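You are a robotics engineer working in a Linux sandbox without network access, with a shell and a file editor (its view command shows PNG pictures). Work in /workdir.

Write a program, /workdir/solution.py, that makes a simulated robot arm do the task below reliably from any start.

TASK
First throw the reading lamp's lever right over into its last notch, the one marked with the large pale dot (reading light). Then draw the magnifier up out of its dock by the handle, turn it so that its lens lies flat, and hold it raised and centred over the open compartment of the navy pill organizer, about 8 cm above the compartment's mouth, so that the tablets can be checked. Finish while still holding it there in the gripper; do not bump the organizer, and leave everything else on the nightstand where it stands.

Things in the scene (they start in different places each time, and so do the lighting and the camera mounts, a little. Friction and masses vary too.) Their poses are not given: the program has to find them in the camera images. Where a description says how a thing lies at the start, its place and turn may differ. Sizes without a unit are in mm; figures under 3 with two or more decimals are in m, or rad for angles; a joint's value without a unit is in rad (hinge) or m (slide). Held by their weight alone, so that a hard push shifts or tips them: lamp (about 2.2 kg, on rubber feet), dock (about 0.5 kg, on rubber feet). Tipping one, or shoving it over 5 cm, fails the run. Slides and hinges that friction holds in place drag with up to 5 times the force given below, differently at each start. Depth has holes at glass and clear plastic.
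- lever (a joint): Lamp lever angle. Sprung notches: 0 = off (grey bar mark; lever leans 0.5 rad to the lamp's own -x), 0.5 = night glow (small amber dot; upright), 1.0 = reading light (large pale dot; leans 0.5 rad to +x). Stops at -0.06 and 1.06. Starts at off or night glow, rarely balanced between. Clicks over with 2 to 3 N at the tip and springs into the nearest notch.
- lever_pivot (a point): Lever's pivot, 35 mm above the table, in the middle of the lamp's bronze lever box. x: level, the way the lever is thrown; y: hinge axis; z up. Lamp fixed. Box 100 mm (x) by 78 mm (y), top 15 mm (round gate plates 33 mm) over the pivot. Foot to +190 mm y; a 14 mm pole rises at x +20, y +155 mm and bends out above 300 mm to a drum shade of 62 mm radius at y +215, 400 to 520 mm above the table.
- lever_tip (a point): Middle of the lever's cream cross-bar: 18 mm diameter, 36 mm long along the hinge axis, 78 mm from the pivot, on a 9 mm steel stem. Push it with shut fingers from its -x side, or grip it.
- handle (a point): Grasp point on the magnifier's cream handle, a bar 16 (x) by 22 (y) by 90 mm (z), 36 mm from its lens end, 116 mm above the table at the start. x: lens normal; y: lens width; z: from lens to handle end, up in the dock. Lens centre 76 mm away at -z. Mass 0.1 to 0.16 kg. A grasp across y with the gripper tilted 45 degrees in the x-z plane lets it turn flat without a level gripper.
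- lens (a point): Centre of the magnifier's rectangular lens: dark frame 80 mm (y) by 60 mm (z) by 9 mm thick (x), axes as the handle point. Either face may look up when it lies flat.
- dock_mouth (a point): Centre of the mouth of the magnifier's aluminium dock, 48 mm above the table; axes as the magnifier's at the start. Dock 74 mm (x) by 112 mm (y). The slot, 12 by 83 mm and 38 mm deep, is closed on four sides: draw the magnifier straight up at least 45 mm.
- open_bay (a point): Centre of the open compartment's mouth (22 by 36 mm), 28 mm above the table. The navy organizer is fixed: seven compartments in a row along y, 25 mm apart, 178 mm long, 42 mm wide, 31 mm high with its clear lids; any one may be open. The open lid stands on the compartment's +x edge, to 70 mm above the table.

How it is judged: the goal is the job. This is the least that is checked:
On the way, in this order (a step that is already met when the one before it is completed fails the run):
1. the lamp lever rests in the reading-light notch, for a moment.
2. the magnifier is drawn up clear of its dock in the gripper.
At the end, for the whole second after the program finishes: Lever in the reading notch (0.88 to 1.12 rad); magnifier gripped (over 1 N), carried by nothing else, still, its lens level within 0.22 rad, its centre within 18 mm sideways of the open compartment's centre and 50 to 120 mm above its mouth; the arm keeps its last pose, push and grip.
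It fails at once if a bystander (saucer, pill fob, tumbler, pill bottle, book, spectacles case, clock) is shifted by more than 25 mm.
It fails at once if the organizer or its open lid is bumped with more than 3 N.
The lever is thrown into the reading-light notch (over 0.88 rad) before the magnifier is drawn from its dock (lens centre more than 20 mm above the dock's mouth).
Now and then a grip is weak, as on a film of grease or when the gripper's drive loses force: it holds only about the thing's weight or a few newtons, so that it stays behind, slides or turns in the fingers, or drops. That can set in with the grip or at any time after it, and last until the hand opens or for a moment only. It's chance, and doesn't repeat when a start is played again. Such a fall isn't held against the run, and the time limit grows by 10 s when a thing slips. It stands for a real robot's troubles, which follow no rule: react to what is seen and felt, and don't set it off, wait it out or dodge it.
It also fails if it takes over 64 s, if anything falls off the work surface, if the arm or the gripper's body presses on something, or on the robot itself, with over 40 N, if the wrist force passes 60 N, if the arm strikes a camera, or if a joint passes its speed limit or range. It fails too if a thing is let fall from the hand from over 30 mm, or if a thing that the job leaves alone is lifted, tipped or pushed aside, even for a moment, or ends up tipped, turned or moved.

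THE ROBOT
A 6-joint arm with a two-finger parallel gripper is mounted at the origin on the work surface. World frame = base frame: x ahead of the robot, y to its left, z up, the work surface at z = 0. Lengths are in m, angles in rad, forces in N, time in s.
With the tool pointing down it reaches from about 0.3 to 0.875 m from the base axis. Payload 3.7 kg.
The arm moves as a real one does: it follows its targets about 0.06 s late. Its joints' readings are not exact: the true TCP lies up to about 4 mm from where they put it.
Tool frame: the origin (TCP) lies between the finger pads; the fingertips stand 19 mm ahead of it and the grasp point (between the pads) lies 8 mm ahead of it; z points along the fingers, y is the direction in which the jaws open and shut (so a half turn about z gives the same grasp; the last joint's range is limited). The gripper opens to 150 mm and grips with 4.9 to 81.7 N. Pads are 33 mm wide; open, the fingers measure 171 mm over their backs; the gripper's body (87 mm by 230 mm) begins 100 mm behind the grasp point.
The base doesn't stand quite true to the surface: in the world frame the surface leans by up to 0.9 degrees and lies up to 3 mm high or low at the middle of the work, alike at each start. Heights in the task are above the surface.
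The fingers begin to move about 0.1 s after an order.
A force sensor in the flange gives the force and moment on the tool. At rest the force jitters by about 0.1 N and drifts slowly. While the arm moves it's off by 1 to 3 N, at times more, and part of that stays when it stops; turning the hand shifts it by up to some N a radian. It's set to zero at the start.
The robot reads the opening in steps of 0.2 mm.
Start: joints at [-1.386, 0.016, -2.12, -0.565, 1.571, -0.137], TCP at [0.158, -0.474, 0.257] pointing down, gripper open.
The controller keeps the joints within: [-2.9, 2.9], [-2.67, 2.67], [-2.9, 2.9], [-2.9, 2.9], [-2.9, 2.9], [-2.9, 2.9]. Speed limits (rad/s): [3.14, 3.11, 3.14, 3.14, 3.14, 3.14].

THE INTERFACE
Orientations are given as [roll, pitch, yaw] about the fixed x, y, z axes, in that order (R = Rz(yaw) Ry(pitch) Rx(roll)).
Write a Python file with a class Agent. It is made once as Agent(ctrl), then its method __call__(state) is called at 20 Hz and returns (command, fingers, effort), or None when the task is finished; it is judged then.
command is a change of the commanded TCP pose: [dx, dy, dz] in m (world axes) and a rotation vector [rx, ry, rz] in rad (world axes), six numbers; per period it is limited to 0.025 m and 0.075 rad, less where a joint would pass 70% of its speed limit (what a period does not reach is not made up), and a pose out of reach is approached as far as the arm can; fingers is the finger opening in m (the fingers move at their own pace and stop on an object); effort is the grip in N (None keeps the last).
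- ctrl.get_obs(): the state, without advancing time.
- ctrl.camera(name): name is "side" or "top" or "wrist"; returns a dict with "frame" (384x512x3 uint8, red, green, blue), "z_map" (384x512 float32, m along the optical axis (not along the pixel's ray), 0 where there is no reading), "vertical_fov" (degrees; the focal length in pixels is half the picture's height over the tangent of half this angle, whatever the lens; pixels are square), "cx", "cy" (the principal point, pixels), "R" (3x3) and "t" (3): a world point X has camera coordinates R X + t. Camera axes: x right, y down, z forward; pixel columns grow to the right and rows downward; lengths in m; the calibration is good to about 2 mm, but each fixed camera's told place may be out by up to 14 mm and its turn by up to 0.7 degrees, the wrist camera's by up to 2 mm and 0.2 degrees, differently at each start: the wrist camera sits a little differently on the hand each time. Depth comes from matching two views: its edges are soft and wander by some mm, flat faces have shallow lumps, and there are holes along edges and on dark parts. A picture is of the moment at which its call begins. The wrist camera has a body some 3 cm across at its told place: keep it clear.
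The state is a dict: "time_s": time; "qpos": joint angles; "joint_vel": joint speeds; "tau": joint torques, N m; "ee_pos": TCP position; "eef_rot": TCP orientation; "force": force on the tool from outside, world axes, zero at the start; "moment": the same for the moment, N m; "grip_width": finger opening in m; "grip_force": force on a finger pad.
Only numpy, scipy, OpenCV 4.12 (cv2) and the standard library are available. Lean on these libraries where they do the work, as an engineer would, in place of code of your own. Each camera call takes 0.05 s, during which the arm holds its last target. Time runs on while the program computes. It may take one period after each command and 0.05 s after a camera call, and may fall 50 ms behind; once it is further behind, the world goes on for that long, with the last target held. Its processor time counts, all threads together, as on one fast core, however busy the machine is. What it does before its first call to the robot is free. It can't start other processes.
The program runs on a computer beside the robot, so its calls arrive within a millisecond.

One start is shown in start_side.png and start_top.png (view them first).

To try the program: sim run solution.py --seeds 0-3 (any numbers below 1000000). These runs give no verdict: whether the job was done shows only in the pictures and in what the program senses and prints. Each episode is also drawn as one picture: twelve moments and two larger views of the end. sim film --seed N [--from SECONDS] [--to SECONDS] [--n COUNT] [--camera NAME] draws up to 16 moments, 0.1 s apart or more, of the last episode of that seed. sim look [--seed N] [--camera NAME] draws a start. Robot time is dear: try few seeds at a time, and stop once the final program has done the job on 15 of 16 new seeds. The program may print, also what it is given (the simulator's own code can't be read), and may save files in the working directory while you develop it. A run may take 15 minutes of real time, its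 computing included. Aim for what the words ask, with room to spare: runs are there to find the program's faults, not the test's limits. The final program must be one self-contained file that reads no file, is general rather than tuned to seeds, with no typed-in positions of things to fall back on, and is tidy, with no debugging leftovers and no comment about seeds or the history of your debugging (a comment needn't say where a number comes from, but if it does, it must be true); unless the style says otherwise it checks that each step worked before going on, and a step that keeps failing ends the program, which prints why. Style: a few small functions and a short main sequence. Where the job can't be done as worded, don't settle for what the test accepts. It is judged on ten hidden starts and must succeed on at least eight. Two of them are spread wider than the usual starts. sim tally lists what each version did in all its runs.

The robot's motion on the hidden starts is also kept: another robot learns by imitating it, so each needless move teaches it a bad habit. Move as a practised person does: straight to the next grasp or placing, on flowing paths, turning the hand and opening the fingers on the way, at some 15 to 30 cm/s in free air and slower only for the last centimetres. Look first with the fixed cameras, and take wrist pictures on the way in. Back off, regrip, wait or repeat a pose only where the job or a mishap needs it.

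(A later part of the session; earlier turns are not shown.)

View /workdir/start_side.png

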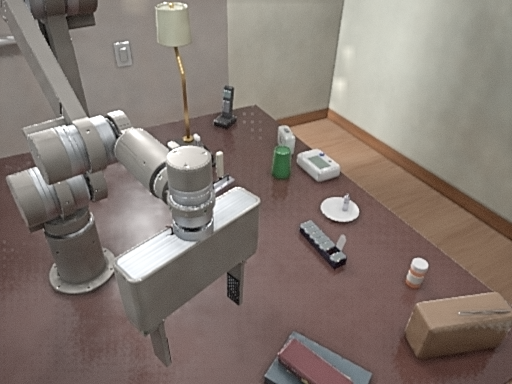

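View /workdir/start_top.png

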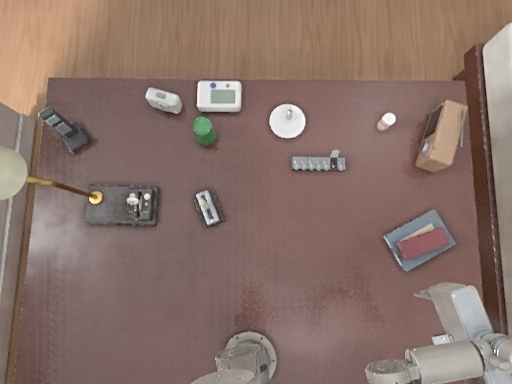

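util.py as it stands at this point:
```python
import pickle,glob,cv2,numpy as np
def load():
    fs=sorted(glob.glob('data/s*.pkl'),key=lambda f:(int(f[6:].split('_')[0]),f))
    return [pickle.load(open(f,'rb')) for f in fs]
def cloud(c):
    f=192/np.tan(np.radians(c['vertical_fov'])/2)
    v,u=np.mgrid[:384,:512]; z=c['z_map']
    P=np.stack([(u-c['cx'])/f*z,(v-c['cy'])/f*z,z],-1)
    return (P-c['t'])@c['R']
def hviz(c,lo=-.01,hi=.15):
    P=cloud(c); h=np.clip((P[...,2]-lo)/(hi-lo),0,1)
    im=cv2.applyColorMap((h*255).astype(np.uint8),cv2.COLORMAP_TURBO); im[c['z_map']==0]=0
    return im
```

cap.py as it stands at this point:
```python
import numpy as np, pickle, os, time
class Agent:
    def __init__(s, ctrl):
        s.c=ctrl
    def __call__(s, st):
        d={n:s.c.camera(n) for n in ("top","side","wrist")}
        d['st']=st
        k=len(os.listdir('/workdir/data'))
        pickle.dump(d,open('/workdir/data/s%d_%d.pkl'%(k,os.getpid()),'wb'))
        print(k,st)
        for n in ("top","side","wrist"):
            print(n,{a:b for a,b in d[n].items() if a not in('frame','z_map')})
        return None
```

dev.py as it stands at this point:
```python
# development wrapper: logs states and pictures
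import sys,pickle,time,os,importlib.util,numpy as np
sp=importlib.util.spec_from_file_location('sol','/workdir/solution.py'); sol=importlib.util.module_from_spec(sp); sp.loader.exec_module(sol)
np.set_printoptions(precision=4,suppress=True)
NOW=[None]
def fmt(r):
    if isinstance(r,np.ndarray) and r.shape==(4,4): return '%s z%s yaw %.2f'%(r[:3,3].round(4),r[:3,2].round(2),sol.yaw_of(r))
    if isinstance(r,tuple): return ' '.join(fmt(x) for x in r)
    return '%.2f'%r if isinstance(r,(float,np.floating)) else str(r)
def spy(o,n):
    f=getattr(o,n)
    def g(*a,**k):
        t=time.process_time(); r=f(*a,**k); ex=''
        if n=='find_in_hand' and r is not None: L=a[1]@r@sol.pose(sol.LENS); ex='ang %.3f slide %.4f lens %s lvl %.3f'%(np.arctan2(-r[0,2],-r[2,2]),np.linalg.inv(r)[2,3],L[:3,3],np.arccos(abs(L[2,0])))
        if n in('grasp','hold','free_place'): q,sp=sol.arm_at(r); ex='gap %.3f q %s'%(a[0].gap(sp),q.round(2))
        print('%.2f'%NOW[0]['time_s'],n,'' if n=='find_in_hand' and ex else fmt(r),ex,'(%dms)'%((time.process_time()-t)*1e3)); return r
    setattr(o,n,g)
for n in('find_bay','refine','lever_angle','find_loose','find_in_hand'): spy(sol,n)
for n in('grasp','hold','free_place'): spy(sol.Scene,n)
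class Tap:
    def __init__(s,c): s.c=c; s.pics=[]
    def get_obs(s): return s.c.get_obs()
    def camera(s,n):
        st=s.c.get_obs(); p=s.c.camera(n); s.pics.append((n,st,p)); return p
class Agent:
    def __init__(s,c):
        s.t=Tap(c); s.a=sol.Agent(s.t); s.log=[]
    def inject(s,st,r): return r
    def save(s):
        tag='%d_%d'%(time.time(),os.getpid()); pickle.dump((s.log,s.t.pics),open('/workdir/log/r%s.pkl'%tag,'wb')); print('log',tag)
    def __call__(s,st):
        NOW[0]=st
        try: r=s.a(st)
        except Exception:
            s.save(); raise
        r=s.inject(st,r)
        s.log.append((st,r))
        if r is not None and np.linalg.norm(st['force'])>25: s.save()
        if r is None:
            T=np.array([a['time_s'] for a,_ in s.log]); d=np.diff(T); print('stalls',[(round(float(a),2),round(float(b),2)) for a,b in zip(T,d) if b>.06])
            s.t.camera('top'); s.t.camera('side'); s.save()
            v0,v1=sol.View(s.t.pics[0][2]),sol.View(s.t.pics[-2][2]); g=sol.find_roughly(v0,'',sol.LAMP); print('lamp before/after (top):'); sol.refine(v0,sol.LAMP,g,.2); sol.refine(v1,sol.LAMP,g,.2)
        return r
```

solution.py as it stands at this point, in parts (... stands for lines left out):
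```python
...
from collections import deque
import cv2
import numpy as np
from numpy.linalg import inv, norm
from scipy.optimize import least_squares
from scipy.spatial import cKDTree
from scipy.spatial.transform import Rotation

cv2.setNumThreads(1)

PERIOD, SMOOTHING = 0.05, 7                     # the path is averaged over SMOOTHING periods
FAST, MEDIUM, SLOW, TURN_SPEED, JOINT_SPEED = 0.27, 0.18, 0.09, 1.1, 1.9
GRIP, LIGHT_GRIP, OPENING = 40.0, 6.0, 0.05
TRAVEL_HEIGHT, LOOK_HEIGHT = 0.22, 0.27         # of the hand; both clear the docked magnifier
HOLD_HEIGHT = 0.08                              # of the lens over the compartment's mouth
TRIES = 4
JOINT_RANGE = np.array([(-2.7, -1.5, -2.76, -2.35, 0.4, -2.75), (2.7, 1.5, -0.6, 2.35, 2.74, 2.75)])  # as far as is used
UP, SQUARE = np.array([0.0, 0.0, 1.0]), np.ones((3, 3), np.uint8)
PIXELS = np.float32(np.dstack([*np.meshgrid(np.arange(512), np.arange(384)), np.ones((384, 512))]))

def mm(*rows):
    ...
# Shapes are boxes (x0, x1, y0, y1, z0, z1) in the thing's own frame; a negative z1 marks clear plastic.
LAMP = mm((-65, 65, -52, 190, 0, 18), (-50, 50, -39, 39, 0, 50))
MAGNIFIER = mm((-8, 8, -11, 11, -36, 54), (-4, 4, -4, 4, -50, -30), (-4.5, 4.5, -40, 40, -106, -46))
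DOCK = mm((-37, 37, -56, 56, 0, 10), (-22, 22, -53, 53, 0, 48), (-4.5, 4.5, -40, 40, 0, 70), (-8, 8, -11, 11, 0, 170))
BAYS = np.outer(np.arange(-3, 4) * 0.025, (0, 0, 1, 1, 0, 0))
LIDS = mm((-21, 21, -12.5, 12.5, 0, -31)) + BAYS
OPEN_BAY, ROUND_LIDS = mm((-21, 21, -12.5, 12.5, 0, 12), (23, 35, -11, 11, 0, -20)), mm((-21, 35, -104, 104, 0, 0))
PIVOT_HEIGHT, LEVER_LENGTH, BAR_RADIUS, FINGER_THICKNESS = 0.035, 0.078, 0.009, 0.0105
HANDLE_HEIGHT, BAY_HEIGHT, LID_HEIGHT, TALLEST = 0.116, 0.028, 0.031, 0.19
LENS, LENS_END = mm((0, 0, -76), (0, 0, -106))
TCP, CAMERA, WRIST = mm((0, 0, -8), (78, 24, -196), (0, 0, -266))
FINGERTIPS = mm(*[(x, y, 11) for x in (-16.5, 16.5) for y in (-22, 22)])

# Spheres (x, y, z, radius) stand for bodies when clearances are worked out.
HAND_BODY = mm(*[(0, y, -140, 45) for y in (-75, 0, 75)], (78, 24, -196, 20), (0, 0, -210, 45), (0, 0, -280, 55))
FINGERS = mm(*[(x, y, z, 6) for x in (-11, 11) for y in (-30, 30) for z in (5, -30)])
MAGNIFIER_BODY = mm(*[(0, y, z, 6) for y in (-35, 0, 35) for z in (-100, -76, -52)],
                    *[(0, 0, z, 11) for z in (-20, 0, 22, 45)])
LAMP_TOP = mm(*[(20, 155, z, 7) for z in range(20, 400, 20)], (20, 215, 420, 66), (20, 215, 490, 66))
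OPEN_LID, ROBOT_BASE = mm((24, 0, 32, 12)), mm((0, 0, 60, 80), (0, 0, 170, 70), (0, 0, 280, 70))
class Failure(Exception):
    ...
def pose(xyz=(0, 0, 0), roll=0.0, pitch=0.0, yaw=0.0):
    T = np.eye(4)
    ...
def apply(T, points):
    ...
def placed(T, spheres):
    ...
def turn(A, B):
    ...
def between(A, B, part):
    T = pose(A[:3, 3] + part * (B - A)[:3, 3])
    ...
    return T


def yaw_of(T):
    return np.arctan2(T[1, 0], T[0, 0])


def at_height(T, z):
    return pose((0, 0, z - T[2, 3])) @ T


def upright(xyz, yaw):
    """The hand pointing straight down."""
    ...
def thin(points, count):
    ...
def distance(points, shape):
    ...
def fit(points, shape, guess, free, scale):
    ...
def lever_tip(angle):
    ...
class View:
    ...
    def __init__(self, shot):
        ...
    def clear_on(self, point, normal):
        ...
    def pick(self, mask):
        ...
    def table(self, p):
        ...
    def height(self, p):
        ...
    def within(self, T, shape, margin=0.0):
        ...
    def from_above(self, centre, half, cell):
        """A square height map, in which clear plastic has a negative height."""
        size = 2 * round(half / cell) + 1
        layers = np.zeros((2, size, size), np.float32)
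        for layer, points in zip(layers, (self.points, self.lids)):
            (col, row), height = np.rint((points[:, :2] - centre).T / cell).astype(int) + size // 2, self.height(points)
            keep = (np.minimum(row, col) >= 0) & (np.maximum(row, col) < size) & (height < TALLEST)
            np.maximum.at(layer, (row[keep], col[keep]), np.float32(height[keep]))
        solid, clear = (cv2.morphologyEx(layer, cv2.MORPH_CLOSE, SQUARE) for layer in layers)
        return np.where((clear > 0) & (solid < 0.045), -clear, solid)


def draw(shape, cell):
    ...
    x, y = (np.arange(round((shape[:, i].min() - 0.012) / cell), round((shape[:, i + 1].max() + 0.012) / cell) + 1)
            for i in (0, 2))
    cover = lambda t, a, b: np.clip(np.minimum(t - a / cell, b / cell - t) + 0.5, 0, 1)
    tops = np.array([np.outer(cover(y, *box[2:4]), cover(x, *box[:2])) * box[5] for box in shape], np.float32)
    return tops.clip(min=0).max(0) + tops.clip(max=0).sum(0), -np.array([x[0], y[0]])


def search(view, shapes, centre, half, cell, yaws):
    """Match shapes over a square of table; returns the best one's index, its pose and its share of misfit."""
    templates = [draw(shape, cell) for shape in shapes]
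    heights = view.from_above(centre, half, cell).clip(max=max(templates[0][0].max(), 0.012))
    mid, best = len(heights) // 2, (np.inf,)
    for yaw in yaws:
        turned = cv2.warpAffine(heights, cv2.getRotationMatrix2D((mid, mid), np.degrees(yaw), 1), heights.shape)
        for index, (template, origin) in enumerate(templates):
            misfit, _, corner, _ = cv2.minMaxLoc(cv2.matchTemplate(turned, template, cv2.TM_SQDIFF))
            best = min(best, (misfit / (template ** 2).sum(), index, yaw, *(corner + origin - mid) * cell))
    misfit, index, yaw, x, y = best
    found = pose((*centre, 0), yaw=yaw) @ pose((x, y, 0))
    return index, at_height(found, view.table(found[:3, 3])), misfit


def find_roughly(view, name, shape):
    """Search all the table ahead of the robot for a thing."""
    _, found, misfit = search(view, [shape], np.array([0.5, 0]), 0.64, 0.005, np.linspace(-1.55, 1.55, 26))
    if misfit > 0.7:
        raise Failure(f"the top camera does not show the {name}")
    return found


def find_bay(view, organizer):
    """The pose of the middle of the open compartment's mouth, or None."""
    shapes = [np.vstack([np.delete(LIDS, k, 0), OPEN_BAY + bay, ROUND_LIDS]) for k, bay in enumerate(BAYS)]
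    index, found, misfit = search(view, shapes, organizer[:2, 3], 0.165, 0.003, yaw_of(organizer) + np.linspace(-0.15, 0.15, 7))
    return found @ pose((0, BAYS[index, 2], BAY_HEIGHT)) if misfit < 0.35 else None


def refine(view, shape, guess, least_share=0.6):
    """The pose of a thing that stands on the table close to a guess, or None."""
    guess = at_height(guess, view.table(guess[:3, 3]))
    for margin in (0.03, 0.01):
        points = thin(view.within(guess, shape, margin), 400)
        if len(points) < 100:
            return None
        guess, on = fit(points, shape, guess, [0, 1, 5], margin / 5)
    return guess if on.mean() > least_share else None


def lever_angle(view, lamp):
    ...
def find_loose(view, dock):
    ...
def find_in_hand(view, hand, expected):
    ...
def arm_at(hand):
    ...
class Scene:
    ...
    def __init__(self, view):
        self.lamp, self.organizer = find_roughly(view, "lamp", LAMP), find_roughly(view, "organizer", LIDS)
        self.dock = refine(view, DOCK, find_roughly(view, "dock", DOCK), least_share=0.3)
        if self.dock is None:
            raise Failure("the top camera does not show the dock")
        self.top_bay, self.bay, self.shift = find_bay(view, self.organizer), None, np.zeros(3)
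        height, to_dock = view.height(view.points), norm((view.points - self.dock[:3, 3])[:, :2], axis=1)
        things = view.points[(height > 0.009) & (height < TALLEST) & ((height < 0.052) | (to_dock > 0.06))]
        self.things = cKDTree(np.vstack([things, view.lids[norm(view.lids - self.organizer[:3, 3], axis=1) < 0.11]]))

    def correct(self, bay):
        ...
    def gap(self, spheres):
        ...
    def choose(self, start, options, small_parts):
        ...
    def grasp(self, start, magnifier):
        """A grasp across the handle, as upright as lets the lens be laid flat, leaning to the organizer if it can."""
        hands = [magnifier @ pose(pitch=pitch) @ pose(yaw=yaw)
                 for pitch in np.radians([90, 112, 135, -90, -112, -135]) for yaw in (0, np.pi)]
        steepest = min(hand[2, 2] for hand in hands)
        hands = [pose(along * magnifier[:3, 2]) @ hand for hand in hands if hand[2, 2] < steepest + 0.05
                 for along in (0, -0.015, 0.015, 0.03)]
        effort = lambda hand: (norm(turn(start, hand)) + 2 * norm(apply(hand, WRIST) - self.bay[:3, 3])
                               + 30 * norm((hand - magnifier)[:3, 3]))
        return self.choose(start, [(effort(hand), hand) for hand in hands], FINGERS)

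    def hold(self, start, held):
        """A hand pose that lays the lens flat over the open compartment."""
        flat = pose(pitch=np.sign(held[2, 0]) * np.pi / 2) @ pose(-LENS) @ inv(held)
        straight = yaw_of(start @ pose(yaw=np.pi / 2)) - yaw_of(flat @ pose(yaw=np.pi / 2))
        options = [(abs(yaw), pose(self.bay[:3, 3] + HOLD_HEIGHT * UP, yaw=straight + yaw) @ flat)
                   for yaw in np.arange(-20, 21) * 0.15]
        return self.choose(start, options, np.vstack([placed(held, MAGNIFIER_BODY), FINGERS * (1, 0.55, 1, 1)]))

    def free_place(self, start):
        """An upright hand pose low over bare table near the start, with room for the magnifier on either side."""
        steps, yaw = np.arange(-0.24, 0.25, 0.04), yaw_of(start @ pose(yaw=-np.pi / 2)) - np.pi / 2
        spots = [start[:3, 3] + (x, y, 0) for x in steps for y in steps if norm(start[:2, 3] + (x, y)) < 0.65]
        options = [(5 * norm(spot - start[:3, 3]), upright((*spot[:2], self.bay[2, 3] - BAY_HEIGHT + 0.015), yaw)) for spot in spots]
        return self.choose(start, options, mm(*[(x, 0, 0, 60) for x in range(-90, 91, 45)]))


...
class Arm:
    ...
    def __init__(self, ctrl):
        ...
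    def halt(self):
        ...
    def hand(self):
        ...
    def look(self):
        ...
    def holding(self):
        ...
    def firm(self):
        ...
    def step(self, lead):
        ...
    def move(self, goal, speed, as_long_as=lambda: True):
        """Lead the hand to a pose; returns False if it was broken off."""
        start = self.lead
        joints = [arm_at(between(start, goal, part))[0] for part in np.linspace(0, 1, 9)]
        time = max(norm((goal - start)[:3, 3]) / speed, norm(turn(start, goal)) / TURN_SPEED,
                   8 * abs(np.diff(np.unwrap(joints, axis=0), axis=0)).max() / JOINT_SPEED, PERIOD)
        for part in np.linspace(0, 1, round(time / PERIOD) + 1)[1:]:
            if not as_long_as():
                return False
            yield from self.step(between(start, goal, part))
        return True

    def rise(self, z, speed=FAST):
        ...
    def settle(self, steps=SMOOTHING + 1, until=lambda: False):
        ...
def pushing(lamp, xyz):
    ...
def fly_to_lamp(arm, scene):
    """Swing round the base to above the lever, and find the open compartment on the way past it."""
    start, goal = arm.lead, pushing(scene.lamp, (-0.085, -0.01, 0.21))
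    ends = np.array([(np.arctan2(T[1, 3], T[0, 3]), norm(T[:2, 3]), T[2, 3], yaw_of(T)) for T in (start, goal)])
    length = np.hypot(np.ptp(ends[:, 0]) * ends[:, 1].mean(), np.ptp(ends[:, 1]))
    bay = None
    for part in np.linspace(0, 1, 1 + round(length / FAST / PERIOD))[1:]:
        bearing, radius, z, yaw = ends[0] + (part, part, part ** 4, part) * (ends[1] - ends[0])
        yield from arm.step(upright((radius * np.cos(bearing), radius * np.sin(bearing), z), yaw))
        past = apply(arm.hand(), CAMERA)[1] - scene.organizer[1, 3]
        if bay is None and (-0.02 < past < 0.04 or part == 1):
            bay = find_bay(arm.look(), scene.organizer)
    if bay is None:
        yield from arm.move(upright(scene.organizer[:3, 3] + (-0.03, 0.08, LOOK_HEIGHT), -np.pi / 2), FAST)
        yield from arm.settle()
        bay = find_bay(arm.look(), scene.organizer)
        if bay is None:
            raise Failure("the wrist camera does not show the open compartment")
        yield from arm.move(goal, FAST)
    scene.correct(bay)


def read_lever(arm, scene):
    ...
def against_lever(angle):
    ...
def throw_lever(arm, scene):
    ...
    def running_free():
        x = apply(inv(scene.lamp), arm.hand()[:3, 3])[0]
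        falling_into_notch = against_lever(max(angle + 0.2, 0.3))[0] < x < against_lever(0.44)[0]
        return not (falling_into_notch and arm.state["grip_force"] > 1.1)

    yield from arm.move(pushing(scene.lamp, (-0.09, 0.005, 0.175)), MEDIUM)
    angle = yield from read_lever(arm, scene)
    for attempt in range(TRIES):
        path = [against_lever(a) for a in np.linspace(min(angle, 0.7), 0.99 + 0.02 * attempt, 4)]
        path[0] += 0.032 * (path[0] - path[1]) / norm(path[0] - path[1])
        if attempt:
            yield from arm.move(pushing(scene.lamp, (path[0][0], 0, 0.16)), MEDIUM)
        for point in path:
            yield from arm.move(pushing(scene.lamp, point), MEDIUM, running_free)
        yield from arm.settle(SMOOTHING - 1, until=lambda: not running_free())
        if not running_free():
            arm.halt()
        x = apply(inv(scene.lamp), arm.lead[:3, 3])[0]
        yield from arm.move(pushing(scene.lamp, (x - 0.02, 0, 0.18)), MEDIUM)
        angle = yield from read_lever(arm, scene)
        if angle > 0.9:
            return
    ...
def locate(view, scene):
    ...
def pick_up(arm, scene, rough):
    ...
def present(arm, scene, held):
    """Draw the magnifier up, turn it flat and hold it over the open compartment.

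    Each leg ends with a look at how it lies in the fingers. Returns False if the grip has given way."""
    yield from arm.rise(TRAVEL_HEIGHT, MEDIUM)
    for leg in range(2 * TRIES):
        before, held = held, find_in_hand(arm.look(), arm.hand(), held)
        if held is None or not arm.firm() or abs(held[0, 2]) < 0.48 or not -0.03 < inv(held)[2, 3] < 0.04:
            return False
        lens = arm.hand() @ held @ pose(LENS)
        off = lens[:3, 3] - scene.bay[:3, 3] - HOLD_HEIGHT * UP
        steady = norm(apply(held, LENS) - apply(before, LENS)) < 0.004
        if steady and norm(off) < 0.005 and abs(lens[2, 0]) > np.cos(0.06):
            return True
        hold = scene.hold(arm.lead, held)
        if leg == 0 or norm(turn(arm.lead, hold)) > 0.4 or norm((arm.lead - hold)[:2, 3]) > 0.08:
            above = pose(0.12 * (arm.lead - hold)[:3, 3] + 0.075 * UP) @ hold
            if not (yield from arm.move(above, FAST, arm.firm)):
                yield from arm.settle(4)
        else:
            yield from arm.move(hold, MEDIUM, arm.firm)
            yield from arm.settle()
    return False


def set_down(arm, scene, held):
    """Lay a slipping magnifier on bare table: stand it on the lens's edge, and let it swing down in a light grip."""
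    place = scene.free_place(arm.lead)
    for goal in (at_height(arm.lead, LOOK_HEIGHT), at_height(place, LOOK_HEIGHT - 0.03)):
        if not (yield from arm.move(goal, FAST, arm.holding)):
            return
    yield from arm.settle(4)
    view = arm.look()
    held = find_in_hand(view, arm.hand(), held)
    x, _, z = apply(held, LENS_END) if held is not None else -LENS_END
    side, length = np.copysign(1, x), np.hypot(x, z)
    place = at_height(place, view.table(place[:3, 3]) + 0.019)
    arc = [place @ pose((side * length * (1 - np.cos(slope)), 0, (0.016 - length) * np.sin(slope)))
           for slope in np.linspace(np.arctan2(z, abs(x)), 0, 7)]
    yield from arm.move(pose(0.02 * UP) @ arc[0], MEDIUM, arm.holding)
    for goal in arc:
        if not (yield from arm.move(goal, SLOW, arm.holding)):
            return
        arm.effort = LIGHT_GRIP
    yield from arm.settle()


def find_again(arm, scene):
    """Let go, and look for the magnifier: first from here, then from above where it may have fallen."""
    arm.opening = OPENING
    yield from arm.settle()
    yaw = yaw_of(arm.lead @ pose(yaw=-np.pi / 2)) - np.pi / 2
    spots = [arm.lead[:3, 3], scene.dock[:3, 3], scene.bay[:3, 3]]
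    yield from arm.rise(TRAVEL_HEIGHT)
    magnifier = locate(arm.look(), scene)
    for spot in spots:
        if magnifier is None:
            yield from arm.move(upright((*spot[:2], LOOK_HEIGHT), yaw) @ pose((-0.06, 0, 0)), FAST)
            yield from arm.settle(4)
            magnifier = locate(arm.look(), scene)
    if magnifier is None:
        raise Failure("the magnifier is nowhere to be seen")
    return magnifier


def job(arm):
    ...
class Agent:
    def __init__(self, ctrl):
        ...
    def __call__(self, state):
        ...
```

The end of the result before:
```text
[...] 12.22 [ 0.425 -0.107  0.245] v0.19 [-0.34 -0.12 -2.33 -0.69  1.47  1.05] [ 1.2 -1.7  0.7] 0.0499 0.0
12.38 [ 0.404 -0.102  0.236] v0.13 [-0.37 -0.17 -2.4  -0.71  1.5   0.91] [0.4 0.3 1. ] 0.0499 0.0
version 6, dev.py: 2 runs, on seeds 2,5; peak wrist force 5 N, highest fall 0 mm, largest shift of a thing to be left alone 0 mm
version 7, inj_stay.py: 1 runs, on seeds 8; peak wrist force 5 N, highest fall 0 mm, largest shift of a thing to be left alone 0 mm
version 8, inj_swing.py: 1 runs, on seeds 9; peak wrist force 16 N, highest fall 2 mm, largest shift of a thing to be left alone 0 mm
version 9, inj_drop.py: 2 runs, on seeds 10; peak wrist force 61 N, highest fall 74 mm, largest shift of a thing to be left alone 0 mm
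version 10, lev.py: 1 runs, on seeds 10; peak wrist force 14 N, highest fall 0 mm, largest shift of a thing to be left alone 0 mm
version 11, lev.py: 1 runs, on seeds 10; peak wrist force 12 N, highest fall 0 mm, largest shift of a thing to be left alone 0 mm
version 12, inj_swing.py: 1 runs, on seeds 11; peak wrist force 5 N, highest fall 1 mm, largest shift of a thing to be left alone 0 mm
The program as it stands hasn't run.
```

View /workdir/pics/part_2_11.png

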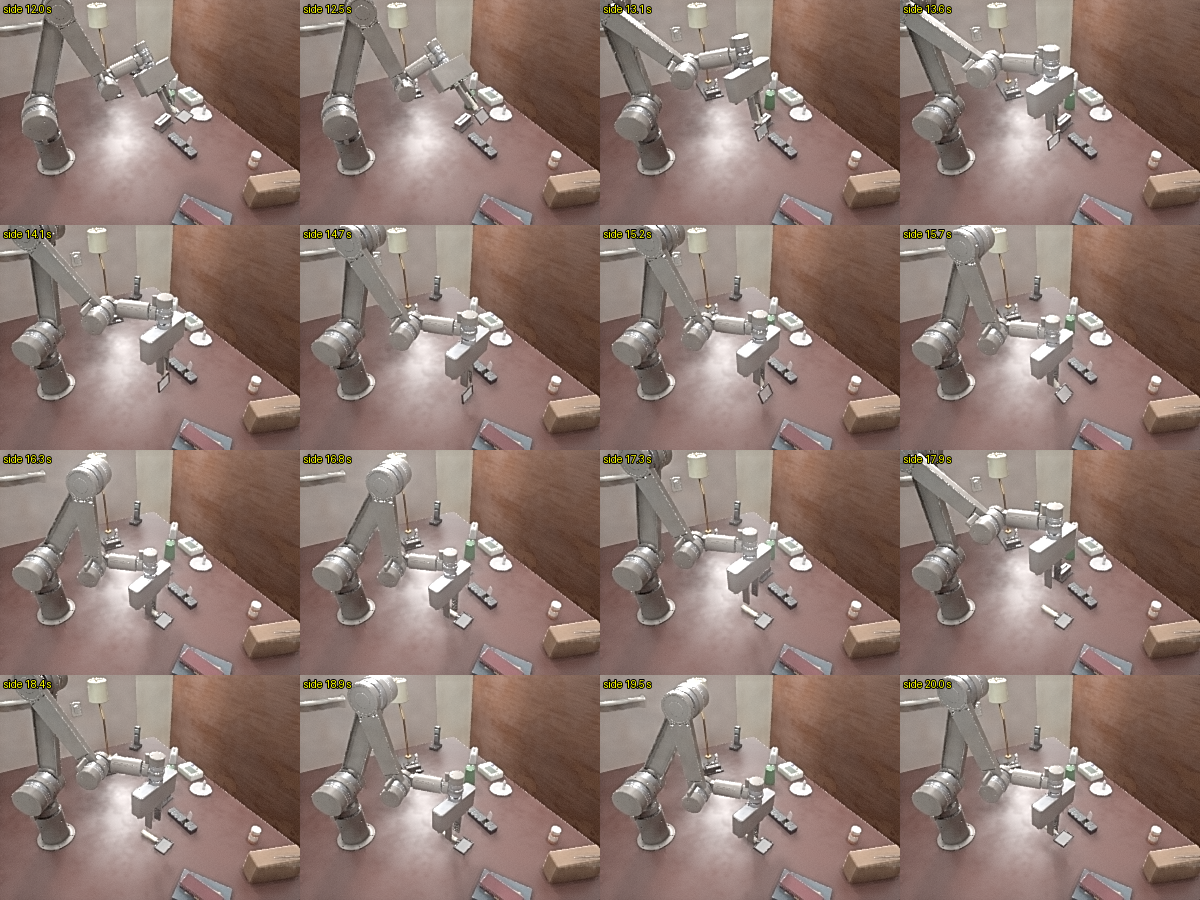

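```bash
cd /workdir; python3 - <<'E'
s=open('solution.py').read()
def rep(a,b,n=1):
    global s
    assert s.count(a)==n,(a,s.count(a))
    s=s.replace(a,b)
rep("np.array([0.5, 0]), 0.64, 0.005","np.array([0.5, 0.08]), 0.72, 0.005")
rep('''def at_height''','''def heading(hand):
    """The yaw of the upright hand that has the same jaw direction."""
    return np.arctan2(hand[0, 1], -hand[1, 1])


def at_height''')
rep("straight = yaw_of(start @ pose(yaw=np.pi / 2)) - yaw_of(flat @ pose(yaw=np.pi / 2))\n        options = [(abs(yaw), pose(self.bay[:3, 3] + HOLD_HEIGHT * UP, yaw=straight + yaw) @ flat)\n                   for yaw in np.arange(-20, 21) * 0.15]",
"lens, same_way = self.bay[:3, 3] + HOLD_HEIGHT * UP, heading(start) - heading(flat)\n        options = [(abs(yaw), pose(lens, yaw=same_way + yaw) @ flat) for yaw in np.arange(-20, 21) * 0.15]")
i=s.index("        steps, yaw = np.arange(-0.24"); j=s.index("        return self.choose(start, options, mm(")
s=s[:i]+'''        steps, low = np.arange(-0.24, 0.25, 0.04), self.bay[2, 3] - BAY_HEIGHT + 0.02
        options = [(5 * np.hypot(x, y), upright((start[0, 3] + x, start[1, 3] + y, low), heading(start)))
                   for x in steps for y in steps if 0.38 < norm(start[:2, 3] + (x, y)) < 0.65]
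'''+s[j:]
rep('''    yaw = yaw_of(arm.lead @ pose(yaw=-np.pi / 2)) - np.pi / 2
    spots = [arm.lead[:3, 3], scene.dock[:3, 3], scene.bay[:3, 3]]
''','''    spots = [upright((*T[:2, 3], LOOK_HEIGHT), heading(arm.lead)) for T in (arm.lead, scene.dock, scene.bay)]
''')
rep("upright((*spot[:2], LOOK_HEIGHT), yaw) @ pose((-0.06, 0, 0))","spot @ pose((-0.05, 0, 0))")
rep("at_height(place, LOOK_HEIGHT - 0.03)","at_height(place, LOOK_HEIGHT)")
rep("0.22, 0.27 ","0.22, 0.28 ")
rep("-0.02 < past < 0.04","-0.02 < past < 0.07")
i=s.index("        hands = [magnifier @ pose(pitch"); j=s.index("    def hold(")
s=s[:i]+'''        grips = [(side * pitch, yaw, back) for pitch, back in ((90, 0.007), (112, 0.007), (135, 0))
                 for side in (1, -1) for yaw in (0, np.pi)]
        hands = [magnifier @ pose(pitch=np.radians(pitch)) @ pose(-back * UP, yaw=yaw) for pitch, yaw, back in grips]
        steepest = min(hand[2, 2] for hand in hands)
        options = [(norm(turn(start, hand)) + 2 * norm(apply(hand, WRIST) - self.bay[:3, 3]) + 30 * abs(along),
                    pose(along * magnifier[:3, 2]) @ hand)
                   for hand in hands if hand[2, 2] < steepest + 0.05 for along in (0, -0.015, 0.015, 0.03)]
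        return self.choose(start, options, FINGERS)

'''+s[j:]
rep('''            return True
        hold = scene.hold''','''            print(f"Holding the lens {norm(off[:2]) * 1000:.0f} mm off centre, {(off[2] + HOLD_HEIGHT) * 1000:.0f} mm up.")
            return True
        hold = scene.hold''')
rep('''        if angle > 0.9:
''','''        print(f"The lever stands at {angle:.2f} rad.")
        if angle > 0.9:
''')
open('solution.py','w').write(s)
E
cat > t7.py <<'E'
from util import load
from solution import *
import glob,pickle
np.set_printoptions(precision=3,suppress=True)
Y=np.linspace(-1.55,1.55,26)
for d in load():
    v=View(d['top']); sc=Scene(v); out=[]
    h=v.height(v.points); P=v.points; free=(P[:,0]>.2)&(P[:,0]<.33)&(abs(P[:,1])<.3)&(h<.1)
    pts,lids=v.points,v.lids
    for shape,T in((LAMP,sc.lamp),(DOCK,sc.dock),(LIDS,sc.organizer)):
        v.points,v.lids=pts,lids; m=search(v,[shape],np.array([.5,.08]),.72,.005,Y)[2]
        c=apply(T,np.array([0,.07 if shape is LAMP else 0,0]))[:2]; r=.16 if shape is LAMP else .1
        v.points=pts[norm(pts[:,:2]-c,axis=1)>r]; v.lids=lids[norm(lids[:,:2]-c,axis=1)>r]
        _,g,m2=search(v,[shape],np.array([.5,.08]),.72,.005,Y); out.append('%.2f/%.2f%s'%(m,m2,g[:2,3].round(2)))
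    print(out,[(h[free]>t).sum().item() for t in(.009,.011,.013)])
for f in sorted(glob.glob('log/r*')):
    log,pics=pickle.load(open(f,'rb'))
    if pics[-2][0]!='top': continue
    v0,v1=View(pics[0][2]),View(pics[-2][2]); bay=Scene(v0).top_bay[:3,3]
    # lens = the clear patch left once the lids of the first picture are taken away, put on the plane 80 mm over the mouth
    c=pics[-2][2]; f_=192/np.tan(np.radians(c['vertical_fov'])/2); q=c['R']@(bay+.08*UP)+c['t']; u=q[:2]/q[2]*f_+(c['cx'],c['cy'])
    im=cv2.getRectSubPix(c['frame'],(70,70),tuple(u))[...,::-1]; im=cv2.resize(im,None,fx=5,fy=5,interpolation=cv2.INTER_CUBIC); cv2.circle(im,(175,175),int(.018/q[2]*f_*5),(0,0,255),1); cv2.drawMarker(im,(175,175),(0,0,255),0,10)
    globals().setdefault('ims',[]).append(im)
while len(ims)%5: ims.append(ims[0]*0)
cv2.imwrite('v.png',np.vstack([np.hstack(ims[i:i+5]) for i in range(0,len(ims),5)]))
E
OPENBLAS_NUM_THREADS=1 python3 t7.py
```

View /workdir/v.png

```text
['0.14/0.29[ 0.47 -0.59]', '0.25/0.42[0.71 0.38]', '0.43/0.46[ 0.48 -0.13]'] [13, 1, 0]
['0.12/0.36[ 0.39 -0.59]', '0.18/0.38[0.85 0.35]', '0.39/0.48[0.63 0.7 ]'] [9, 1, 0]
['0.12/0.35[ 0.47 -0.59]', '0.17/0.35[0.56 0.62]', '0.35/0.49[0.87 0.73]'] [15, 0, 0]
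['0.13/0.36[ 0.37 -0.51]', '0.15/0.33[0.44 0.47]', '0.34/0.50[0.94 0.43]'] [11, 1, 1]
['0.11/0.35[ 0.42 -0.49]', '0.19/0.34[0.48 0.47]', '0.35/0.46[0.93 0.65]'] [10, 1, 0]
['0.11/0.35[ 0.39 -0.53]', '0.26/0.39[0.71 0.42]', '0.28/0.48[0.83 0.57]'] [10, 0, 0]
['0.11/0.31[ 0.44 -0.59]', '0.18/0.37[0.56 0.39]', '0.41/0.47[0.92 0.61]'] [11, 0, 0]
['0.16/0.31[ 0.43 -0.52]', '0.21/0.36[0.85 0.36]', '0.39/0.47[ 0.94 -0.55]'] [1, 0, 0]
['0.12/0.35[ 0.47 -0.59]', '0.22/0.35[0.62 0.43]', '0.43/0.51[0.94 0.65]'] [23, 3, 0]
['0.10/0.31[ 0.44 -0.53]', '0.20/0.35[0.48 0.52]', '0.43/0.45[0.52 0.69]'] [14, 1, 0]
['0.12/0.28[ 0.44 -0.6 ]', '0.22/0.33[0.56 0.43]', '0.34/0.50[ 0.93 -0.21]'] [13, 0, 0]
['0.13/0.36[ 0.4  -0.59]', '0.22/0.36[0.46 0.57]', '0.45/0.50[0.92 0.65]'] [6, 0, 0]
Traceback (most recent call last):
  File "/workdir/t7.py", line 19, in <module>
    v0,v1=View(pics[0][2]),View(pics[-2][2]); bay=Scene(v0).top_bay[:3,3]
                                                  ~~~~~~~~~~~~~~~~~^^^^^^
TypeError: 'NoneType' object is not subscriptable
```

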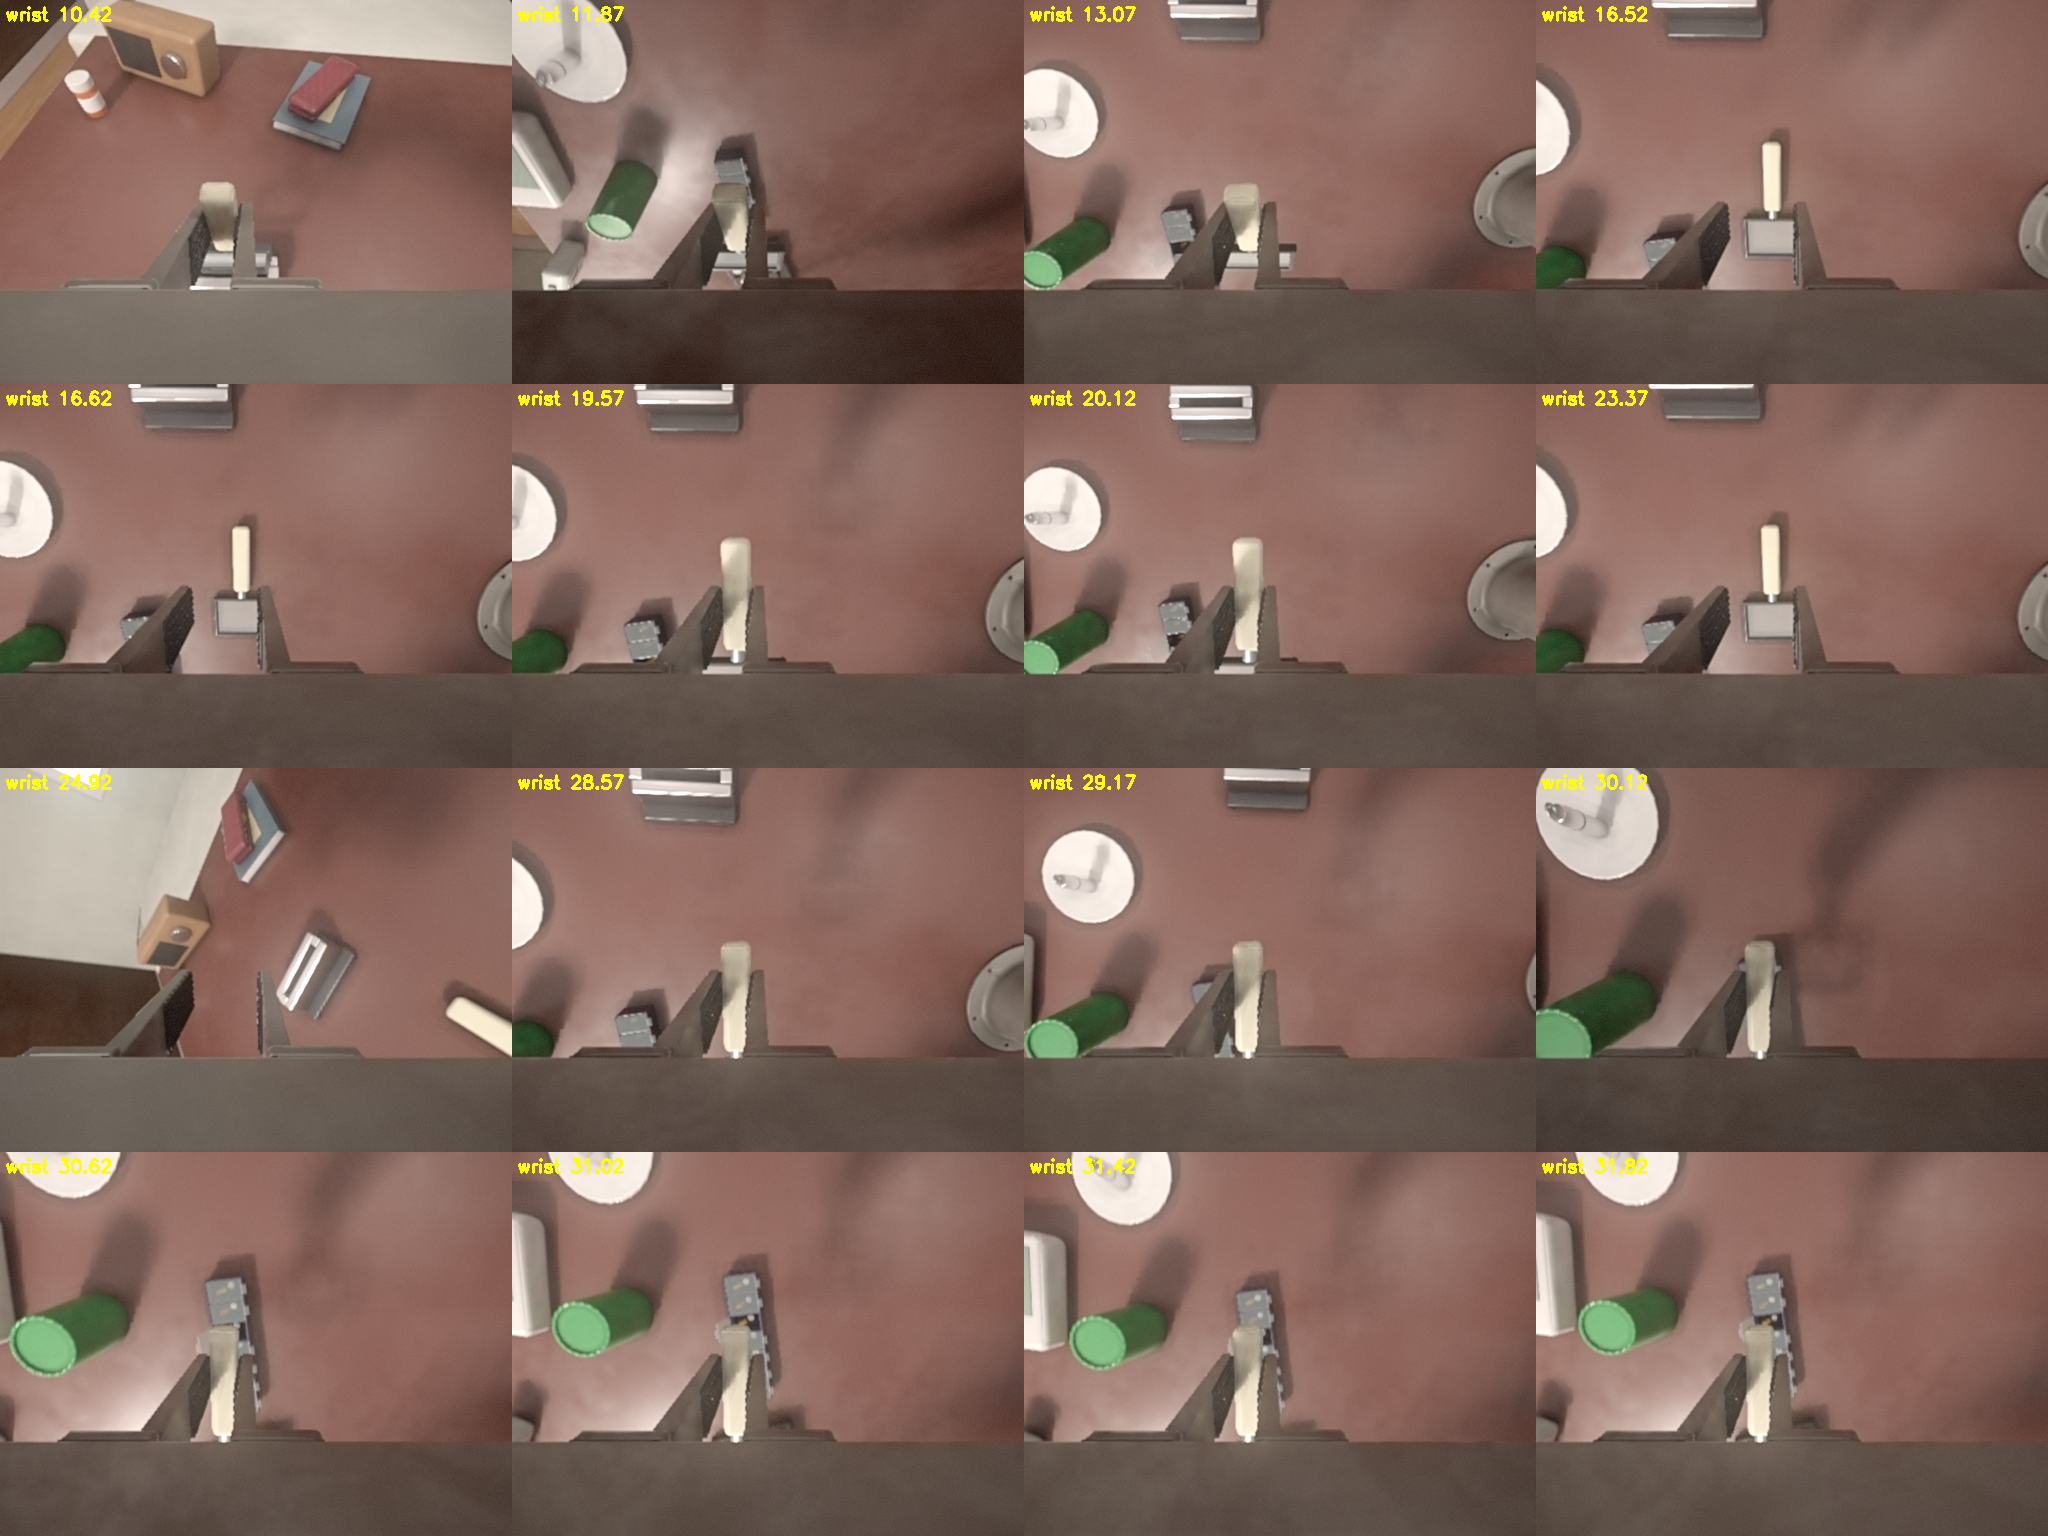

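```bash
cd /workdir; python3 - <<'E'
s=open('solution.py').read()
def rep(a,b,n=1):
    global s
    assert s.count(a)==n,(a,s.count(a))
    s=s.replace(a,b)
def span(a,b,new):
    global s
    i=s.index(a); j=s.index(b,i); s=s[:i]+new+s[j:]
span("BAYS = ","PIVOT_HEIGHT,",'''BAYS = range(-75, 76, 25)
ORGANIZERS = [mm(*[(-21, 21, y - 12.5, y + 12.5, 0, 12 if y == bay else -31) for y in BAYS],    # one for each open bay
                 (23, 35, bay - 11, bay + 11, 0, -20), (-21, 35, -104, 104, 0, 0)) for bay in BAYS]
''')
span("def search(","def refine",'''def search(view, shapes, centre, half, cell, yaws):
    """Match shapes of one size over a square of table; returns the best one's index, pose and share of misfit."""
    templates, origins = zip(*(draw(shape, cell) for shape in shapes))
    heights = view.from_above(centre, half, cell).clip(max=templates[0].max())
    mid, best = len(heights) // 2, (np.inf,)
    for yaw in yaws:
        turned = cv2.warpAffine(heights, cv2.getRotationMatrix2D((mid, mid), np.degrees(yaw), 1), heights.shape)
        squares = cv2.boxFilter(turned ** 2, -1, templates[0].shape[::-1], anchor=(0, 0), normalize=False)
        for index, template in enumerate(templates):
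            match = cv2.matchTemplate(turned, template, cv2.TM_CCORR)
            least, _, corner, _ = cv2.minMaxLoc(squares[:match.shape[0], :match.shape[1]] - 2 * match)
            best = min(best, (1 + least / (template ** 2).sum(), index, yaw, *(corner + origins[index] - mid) * cell))
    misfit, index, yaw, x, y = best
    found = pose((*centre, 0), yaw=yaw) @ pose((x, y, 0))
    return index, at_height(found, view.table(found[:3, 3])), misfit


def find_roughly(view, name, shapes):
    """Search all the table ahead of the robot for a thing."""
    _, found, misfit = search(view, shapes, np.array([0.5, 0.08]), 0.72, 0.005, np.linspace(-1.55, 1.55, 26))
    if misfit > 0.45:
        raise Failure(f"the top camera does not show the {name}")
    return found


def find_bay(view, organizer):
    """The pose of the middle of the open compartment's mouth, or None."""
    yaws = yaw_of(organizer) + np.linspace(-0.15, 0.15, 7)
    index, found, misfit = search(view, ORGANIZERS, organizer[:2, 3], 0.165, 0.003, yaws)
    return found @ pose((0, BAYS[index] / 1000, BAY_HEIGHT)) if misfit < 0.33 else None


''')
rep('"lamp", LAMP), find_roughly(view, "organizer", LIDS)','"lamp", [LAMP]), find_roughly(view, "organizer", ORGANIZERS)')
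rep('"dock", DOCK)','"dock", [DOCK])')
rep("(height > 0.009)","(height > 0.012)")
rep('''            keep = (np.minimum(row, col) >= 0) & (np.maximum(row, col) < size) & (height < TALLEST)
''','''            keep = (np.minimum(row, col) >= 0) & (np.maximum(row, col) < size) & (height < TALLEST)
            keep &= np.hypot(points[:, 0], points[:, 1]) < REACH
''')
rep("TRIES = 4\n","REACH, TRIES = 0.9, 4\n")
open('solution.py','w').write(s)
t=open('t7.py').read()
t=t.replace("(LIDS,sc.organizer)","(ORGANIZERS,sc.organizer)").replace("search(v,[shape]","search(v,shape if shape is ORGANIZERS else [shape]").replace("sc=Scene(v); out=[]","import time;t=time.process_time();sc=Scene(v); out=[round(time.process_time()-t,2)]").replace("[(h[free]>t).sum().item() for t in(.009,.011,.013)]","sc.lamp[:2,3],sc.dock[:2,3],sc.top_bay[:2,3]")
open('t7.py','w').write(t)
d=open('dev.py').read().replace("'',sol.LAMP)","'',[sol.LAMP])"); open('dev.py','w').write(d)
E
sim run cap.py --seeds 100-115 | grep -c ran; rm v.png; OPENBLAS_NUM_THREADS=1 python3 t7.py
```

```text
16
[0.39, '0.14/0.29[ 0.47 -0.59]', '0.25/0.42[0.71 0.38]', '0.22/0.62[ 0.23 -0.58]'] [0.639 0.235] [0.671 0.042] [ 0.483 -0.127]
[0.39, '0.12/0.35[ 0.65 -0.57]', '0.18/0.39[0.57 0.56]', '0.15/0.57[ 0.22 -0.55]'] [0.55  0.404] [ 0.569 -0.235] [ 0.456 -0.094]
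[0.38, '0.12/0.35[ 0.47 -0.59]', '0.17/0.35[0.56 0.62]', '0.23/0.58[-0.02 -0.58]'] [0.562 0.453] [ 0.463 -0.202] [0.604 0.005]
[0.4, '0.13/0.36[ 0.37 -0.51]', '0.15/0.33[0.44 0.47]', '0.11/0.54[0.46 0.63]'] [0.445 0.319] [0.628 0.158] [ 0.398 -0.264]
[0.39, '0.11/0.35[ 0.42 -0.49]', '0.19/0.34[0.48 0.47]', '0.14/0.56[0.42 0.74]'] [0.454 0.308] [0.569 0.166] [ 0.573 -0.283]
[0.4, '0.11/0.35[ 0.39 -0.53]', '0.26/0.39[0.71 0.42]', '0.17/0.60[0.47 0.73]'] [0.653 0.27 ] [0.516 0.062] [ 0.47  -0.322]
[0.39, '0.11/0.31[ 0.44 -0.59]', '0.18/0.37[0.56 0.39]', '0.26/0.55[-0.01  0.72]'] [0.53  0.233] [ 0.406 -0.227] [0.659 0.11 ]
[0.38, '0.16/0.31[ 0.43 -0.52]', '0.21/0.37[0.43 0.5 ]', '0.21/0.51[0.46 0.65]'] [0.483 0.342] [ 0.567 -0.273] [ 0.693 -0.073]
[0.4, '0.12/0.35[ 0.47 -0.59]', '0.22/0.35[0.62 0.43]', '0.23/0.62[0.48 0.72]'] [0.603 0.279] [0.652 0.07 ] [ 0.52  -0.397]
[0.39, '0.10/0.31[ 0.44 -0.53]', '0.20/0.35[0.48 0.52]', '0.23/0.39[0.51 0.69]'] [0.517 0.364] [ 0.529 -0.204] [0.562 0.144]
[0.4, '0.12/0.28[ 0.44 -0.6 ]', '0.22/0.33[0.56 0.43]', '0.18/0.53[0.62 0.57]'] [0.508 0.287] [ 0.486 -0.045] [ 0.51  -0.319]
[0.4, '0.13/0.36[ 0.4  -0.59]', '0.22/0.36[0.46 0.57]', '0.23/0.57[0.43 0.74]'] [0.425 0.41 ] [ 0.561 -0.02 ] [ 0.559 -0.237]
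[0.39, '0.13/0.27[ 0.41 -0.59]', '0.19/0.36[0.47 0.42]', '0.17/0.57[-0.05 -0.55]'] [0.441 0.264] [0.475 0.119] [ 0.472 -0.134]
[0.4, '0.15/0.32[ 0.41 -0.58]', '0.18/0.41[0.56 0.57]', '0.16/0.64[ 0.23 -0.58]'] [0.594 0.409] [ 0.643 -0.286] [0.561 0.101]
[0.46, '0.13/0.37[ 0.47 -0.58]', '0.22/0.36[0.51 0.5 ]', '0.15/0.46[0.56 0.64]'] [0.504 0.336] [0.572 0.131] [ 0.473 -0.267]
[0.39, '0.12/0.36[ 0.34 -0.54]', '0.18/0.36[0.54 0.58]', '0.16/0.63[0.46 0.72]'] [0.488 0.423] [ 0.542 -0.167] [0.481 0.059]
[0.4, '0.13/0.37[ 0.42 -0.57]', '0.19/0.39[0.59 0.56]', '0.19/0.59[ 0.22 -0.57]'] [0.576 0.39 ] [ 0.482 -0.322] [0.596 0.093]
[0.42, '0.11/0.36[ 0.34 -0.57]', '0.20/0.35[0.49 0.62]', '0.19/0.65[-0.03  0.74]'] [0.458 0.458] [ 0.582 -0.384] [0.609 0.108]
[0.41, '0.11/0.36[ 0.46 -0.53]', '0.15/0.40[0.59 0.5 ]', '0.21/0.59[0.01 0.76]'] [0.599 0.338] [ 0.543 -0.291] [0.438 0.122]
[0.4, '0.16/0.29[ 0.44 -0.59]', '0.18/0.39[0.68 0.33]', '0.24/0.62[0.21 0.72]'] [0.636 0.177] [ 0.473 -0.009] [ 0.617 -0.171]
[0.4, '0.13/0.37[ 0.64 -0.59]', '0.20/0.38[0.8  0.34]', '0.16/0.64[-0.02  0.74]'] [0.452 0.363] [0.567 0.149] [ 0.59  -0.158]
[0.39, '0.12/0.28[ 0.42 -0.6 ]', '0.20/0.36[0.54 0.46]', '0.18/0.60[0.47 0.73]'] [0.546 0.297] [0.505 0.047] [ 0.607 -0.244]
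[0.39, '0.13/0.23[ 0.39 -0.59]', '0.17/0.35[0.82 0.34]', '0.18/0.59[0.63 0.52]'] [0.484 0.227] [ 0.47  -0.174] [0.522 0.043]
[0.39, '0.14/0.35[ 0.4  -0.53]', '0.21/0.38[0.42 0.49]', '0.17/0.54[0.48 0.71]'] [0.443 0.324] [ 0.63  -0.036] [ 0.484 -0.218]
[0.38, '0.15/0.37[ 0.4 -0.6]', '0.19/0.37[0.56 0.5 ]', '0.19/0.63[ 0.23 -0.56]'] [0.478 0.355] [0.57 0.02] [ 0.488 -0.334]
[0.39, '0.14/0.36[ 0.44 -0.51]', '0.17/0.34[0.54 0.53]', '0.18/0.64[0.46 0.74]'] [0.527 0.367] [0.505 0.14 ] [ 0.438 -0.245]
[0.39, '0.08/0.35[ 0.38 -0.55]', '0.15/0.38[0.47 0.4 ]', '0.17/0.50[0.51 0.54]'] [0.425 0.252] [0.515 0.089] [ 0.528 -0.276]
[0.39, '0.11/0.35[ 0.36 -0.54]', '0.18/0.37[0.54 0.44]', '0.21/0.39[0.6 0.6]'] [0.548 0.282] [0.455 0.027] [ 0.496 -0.304]
```

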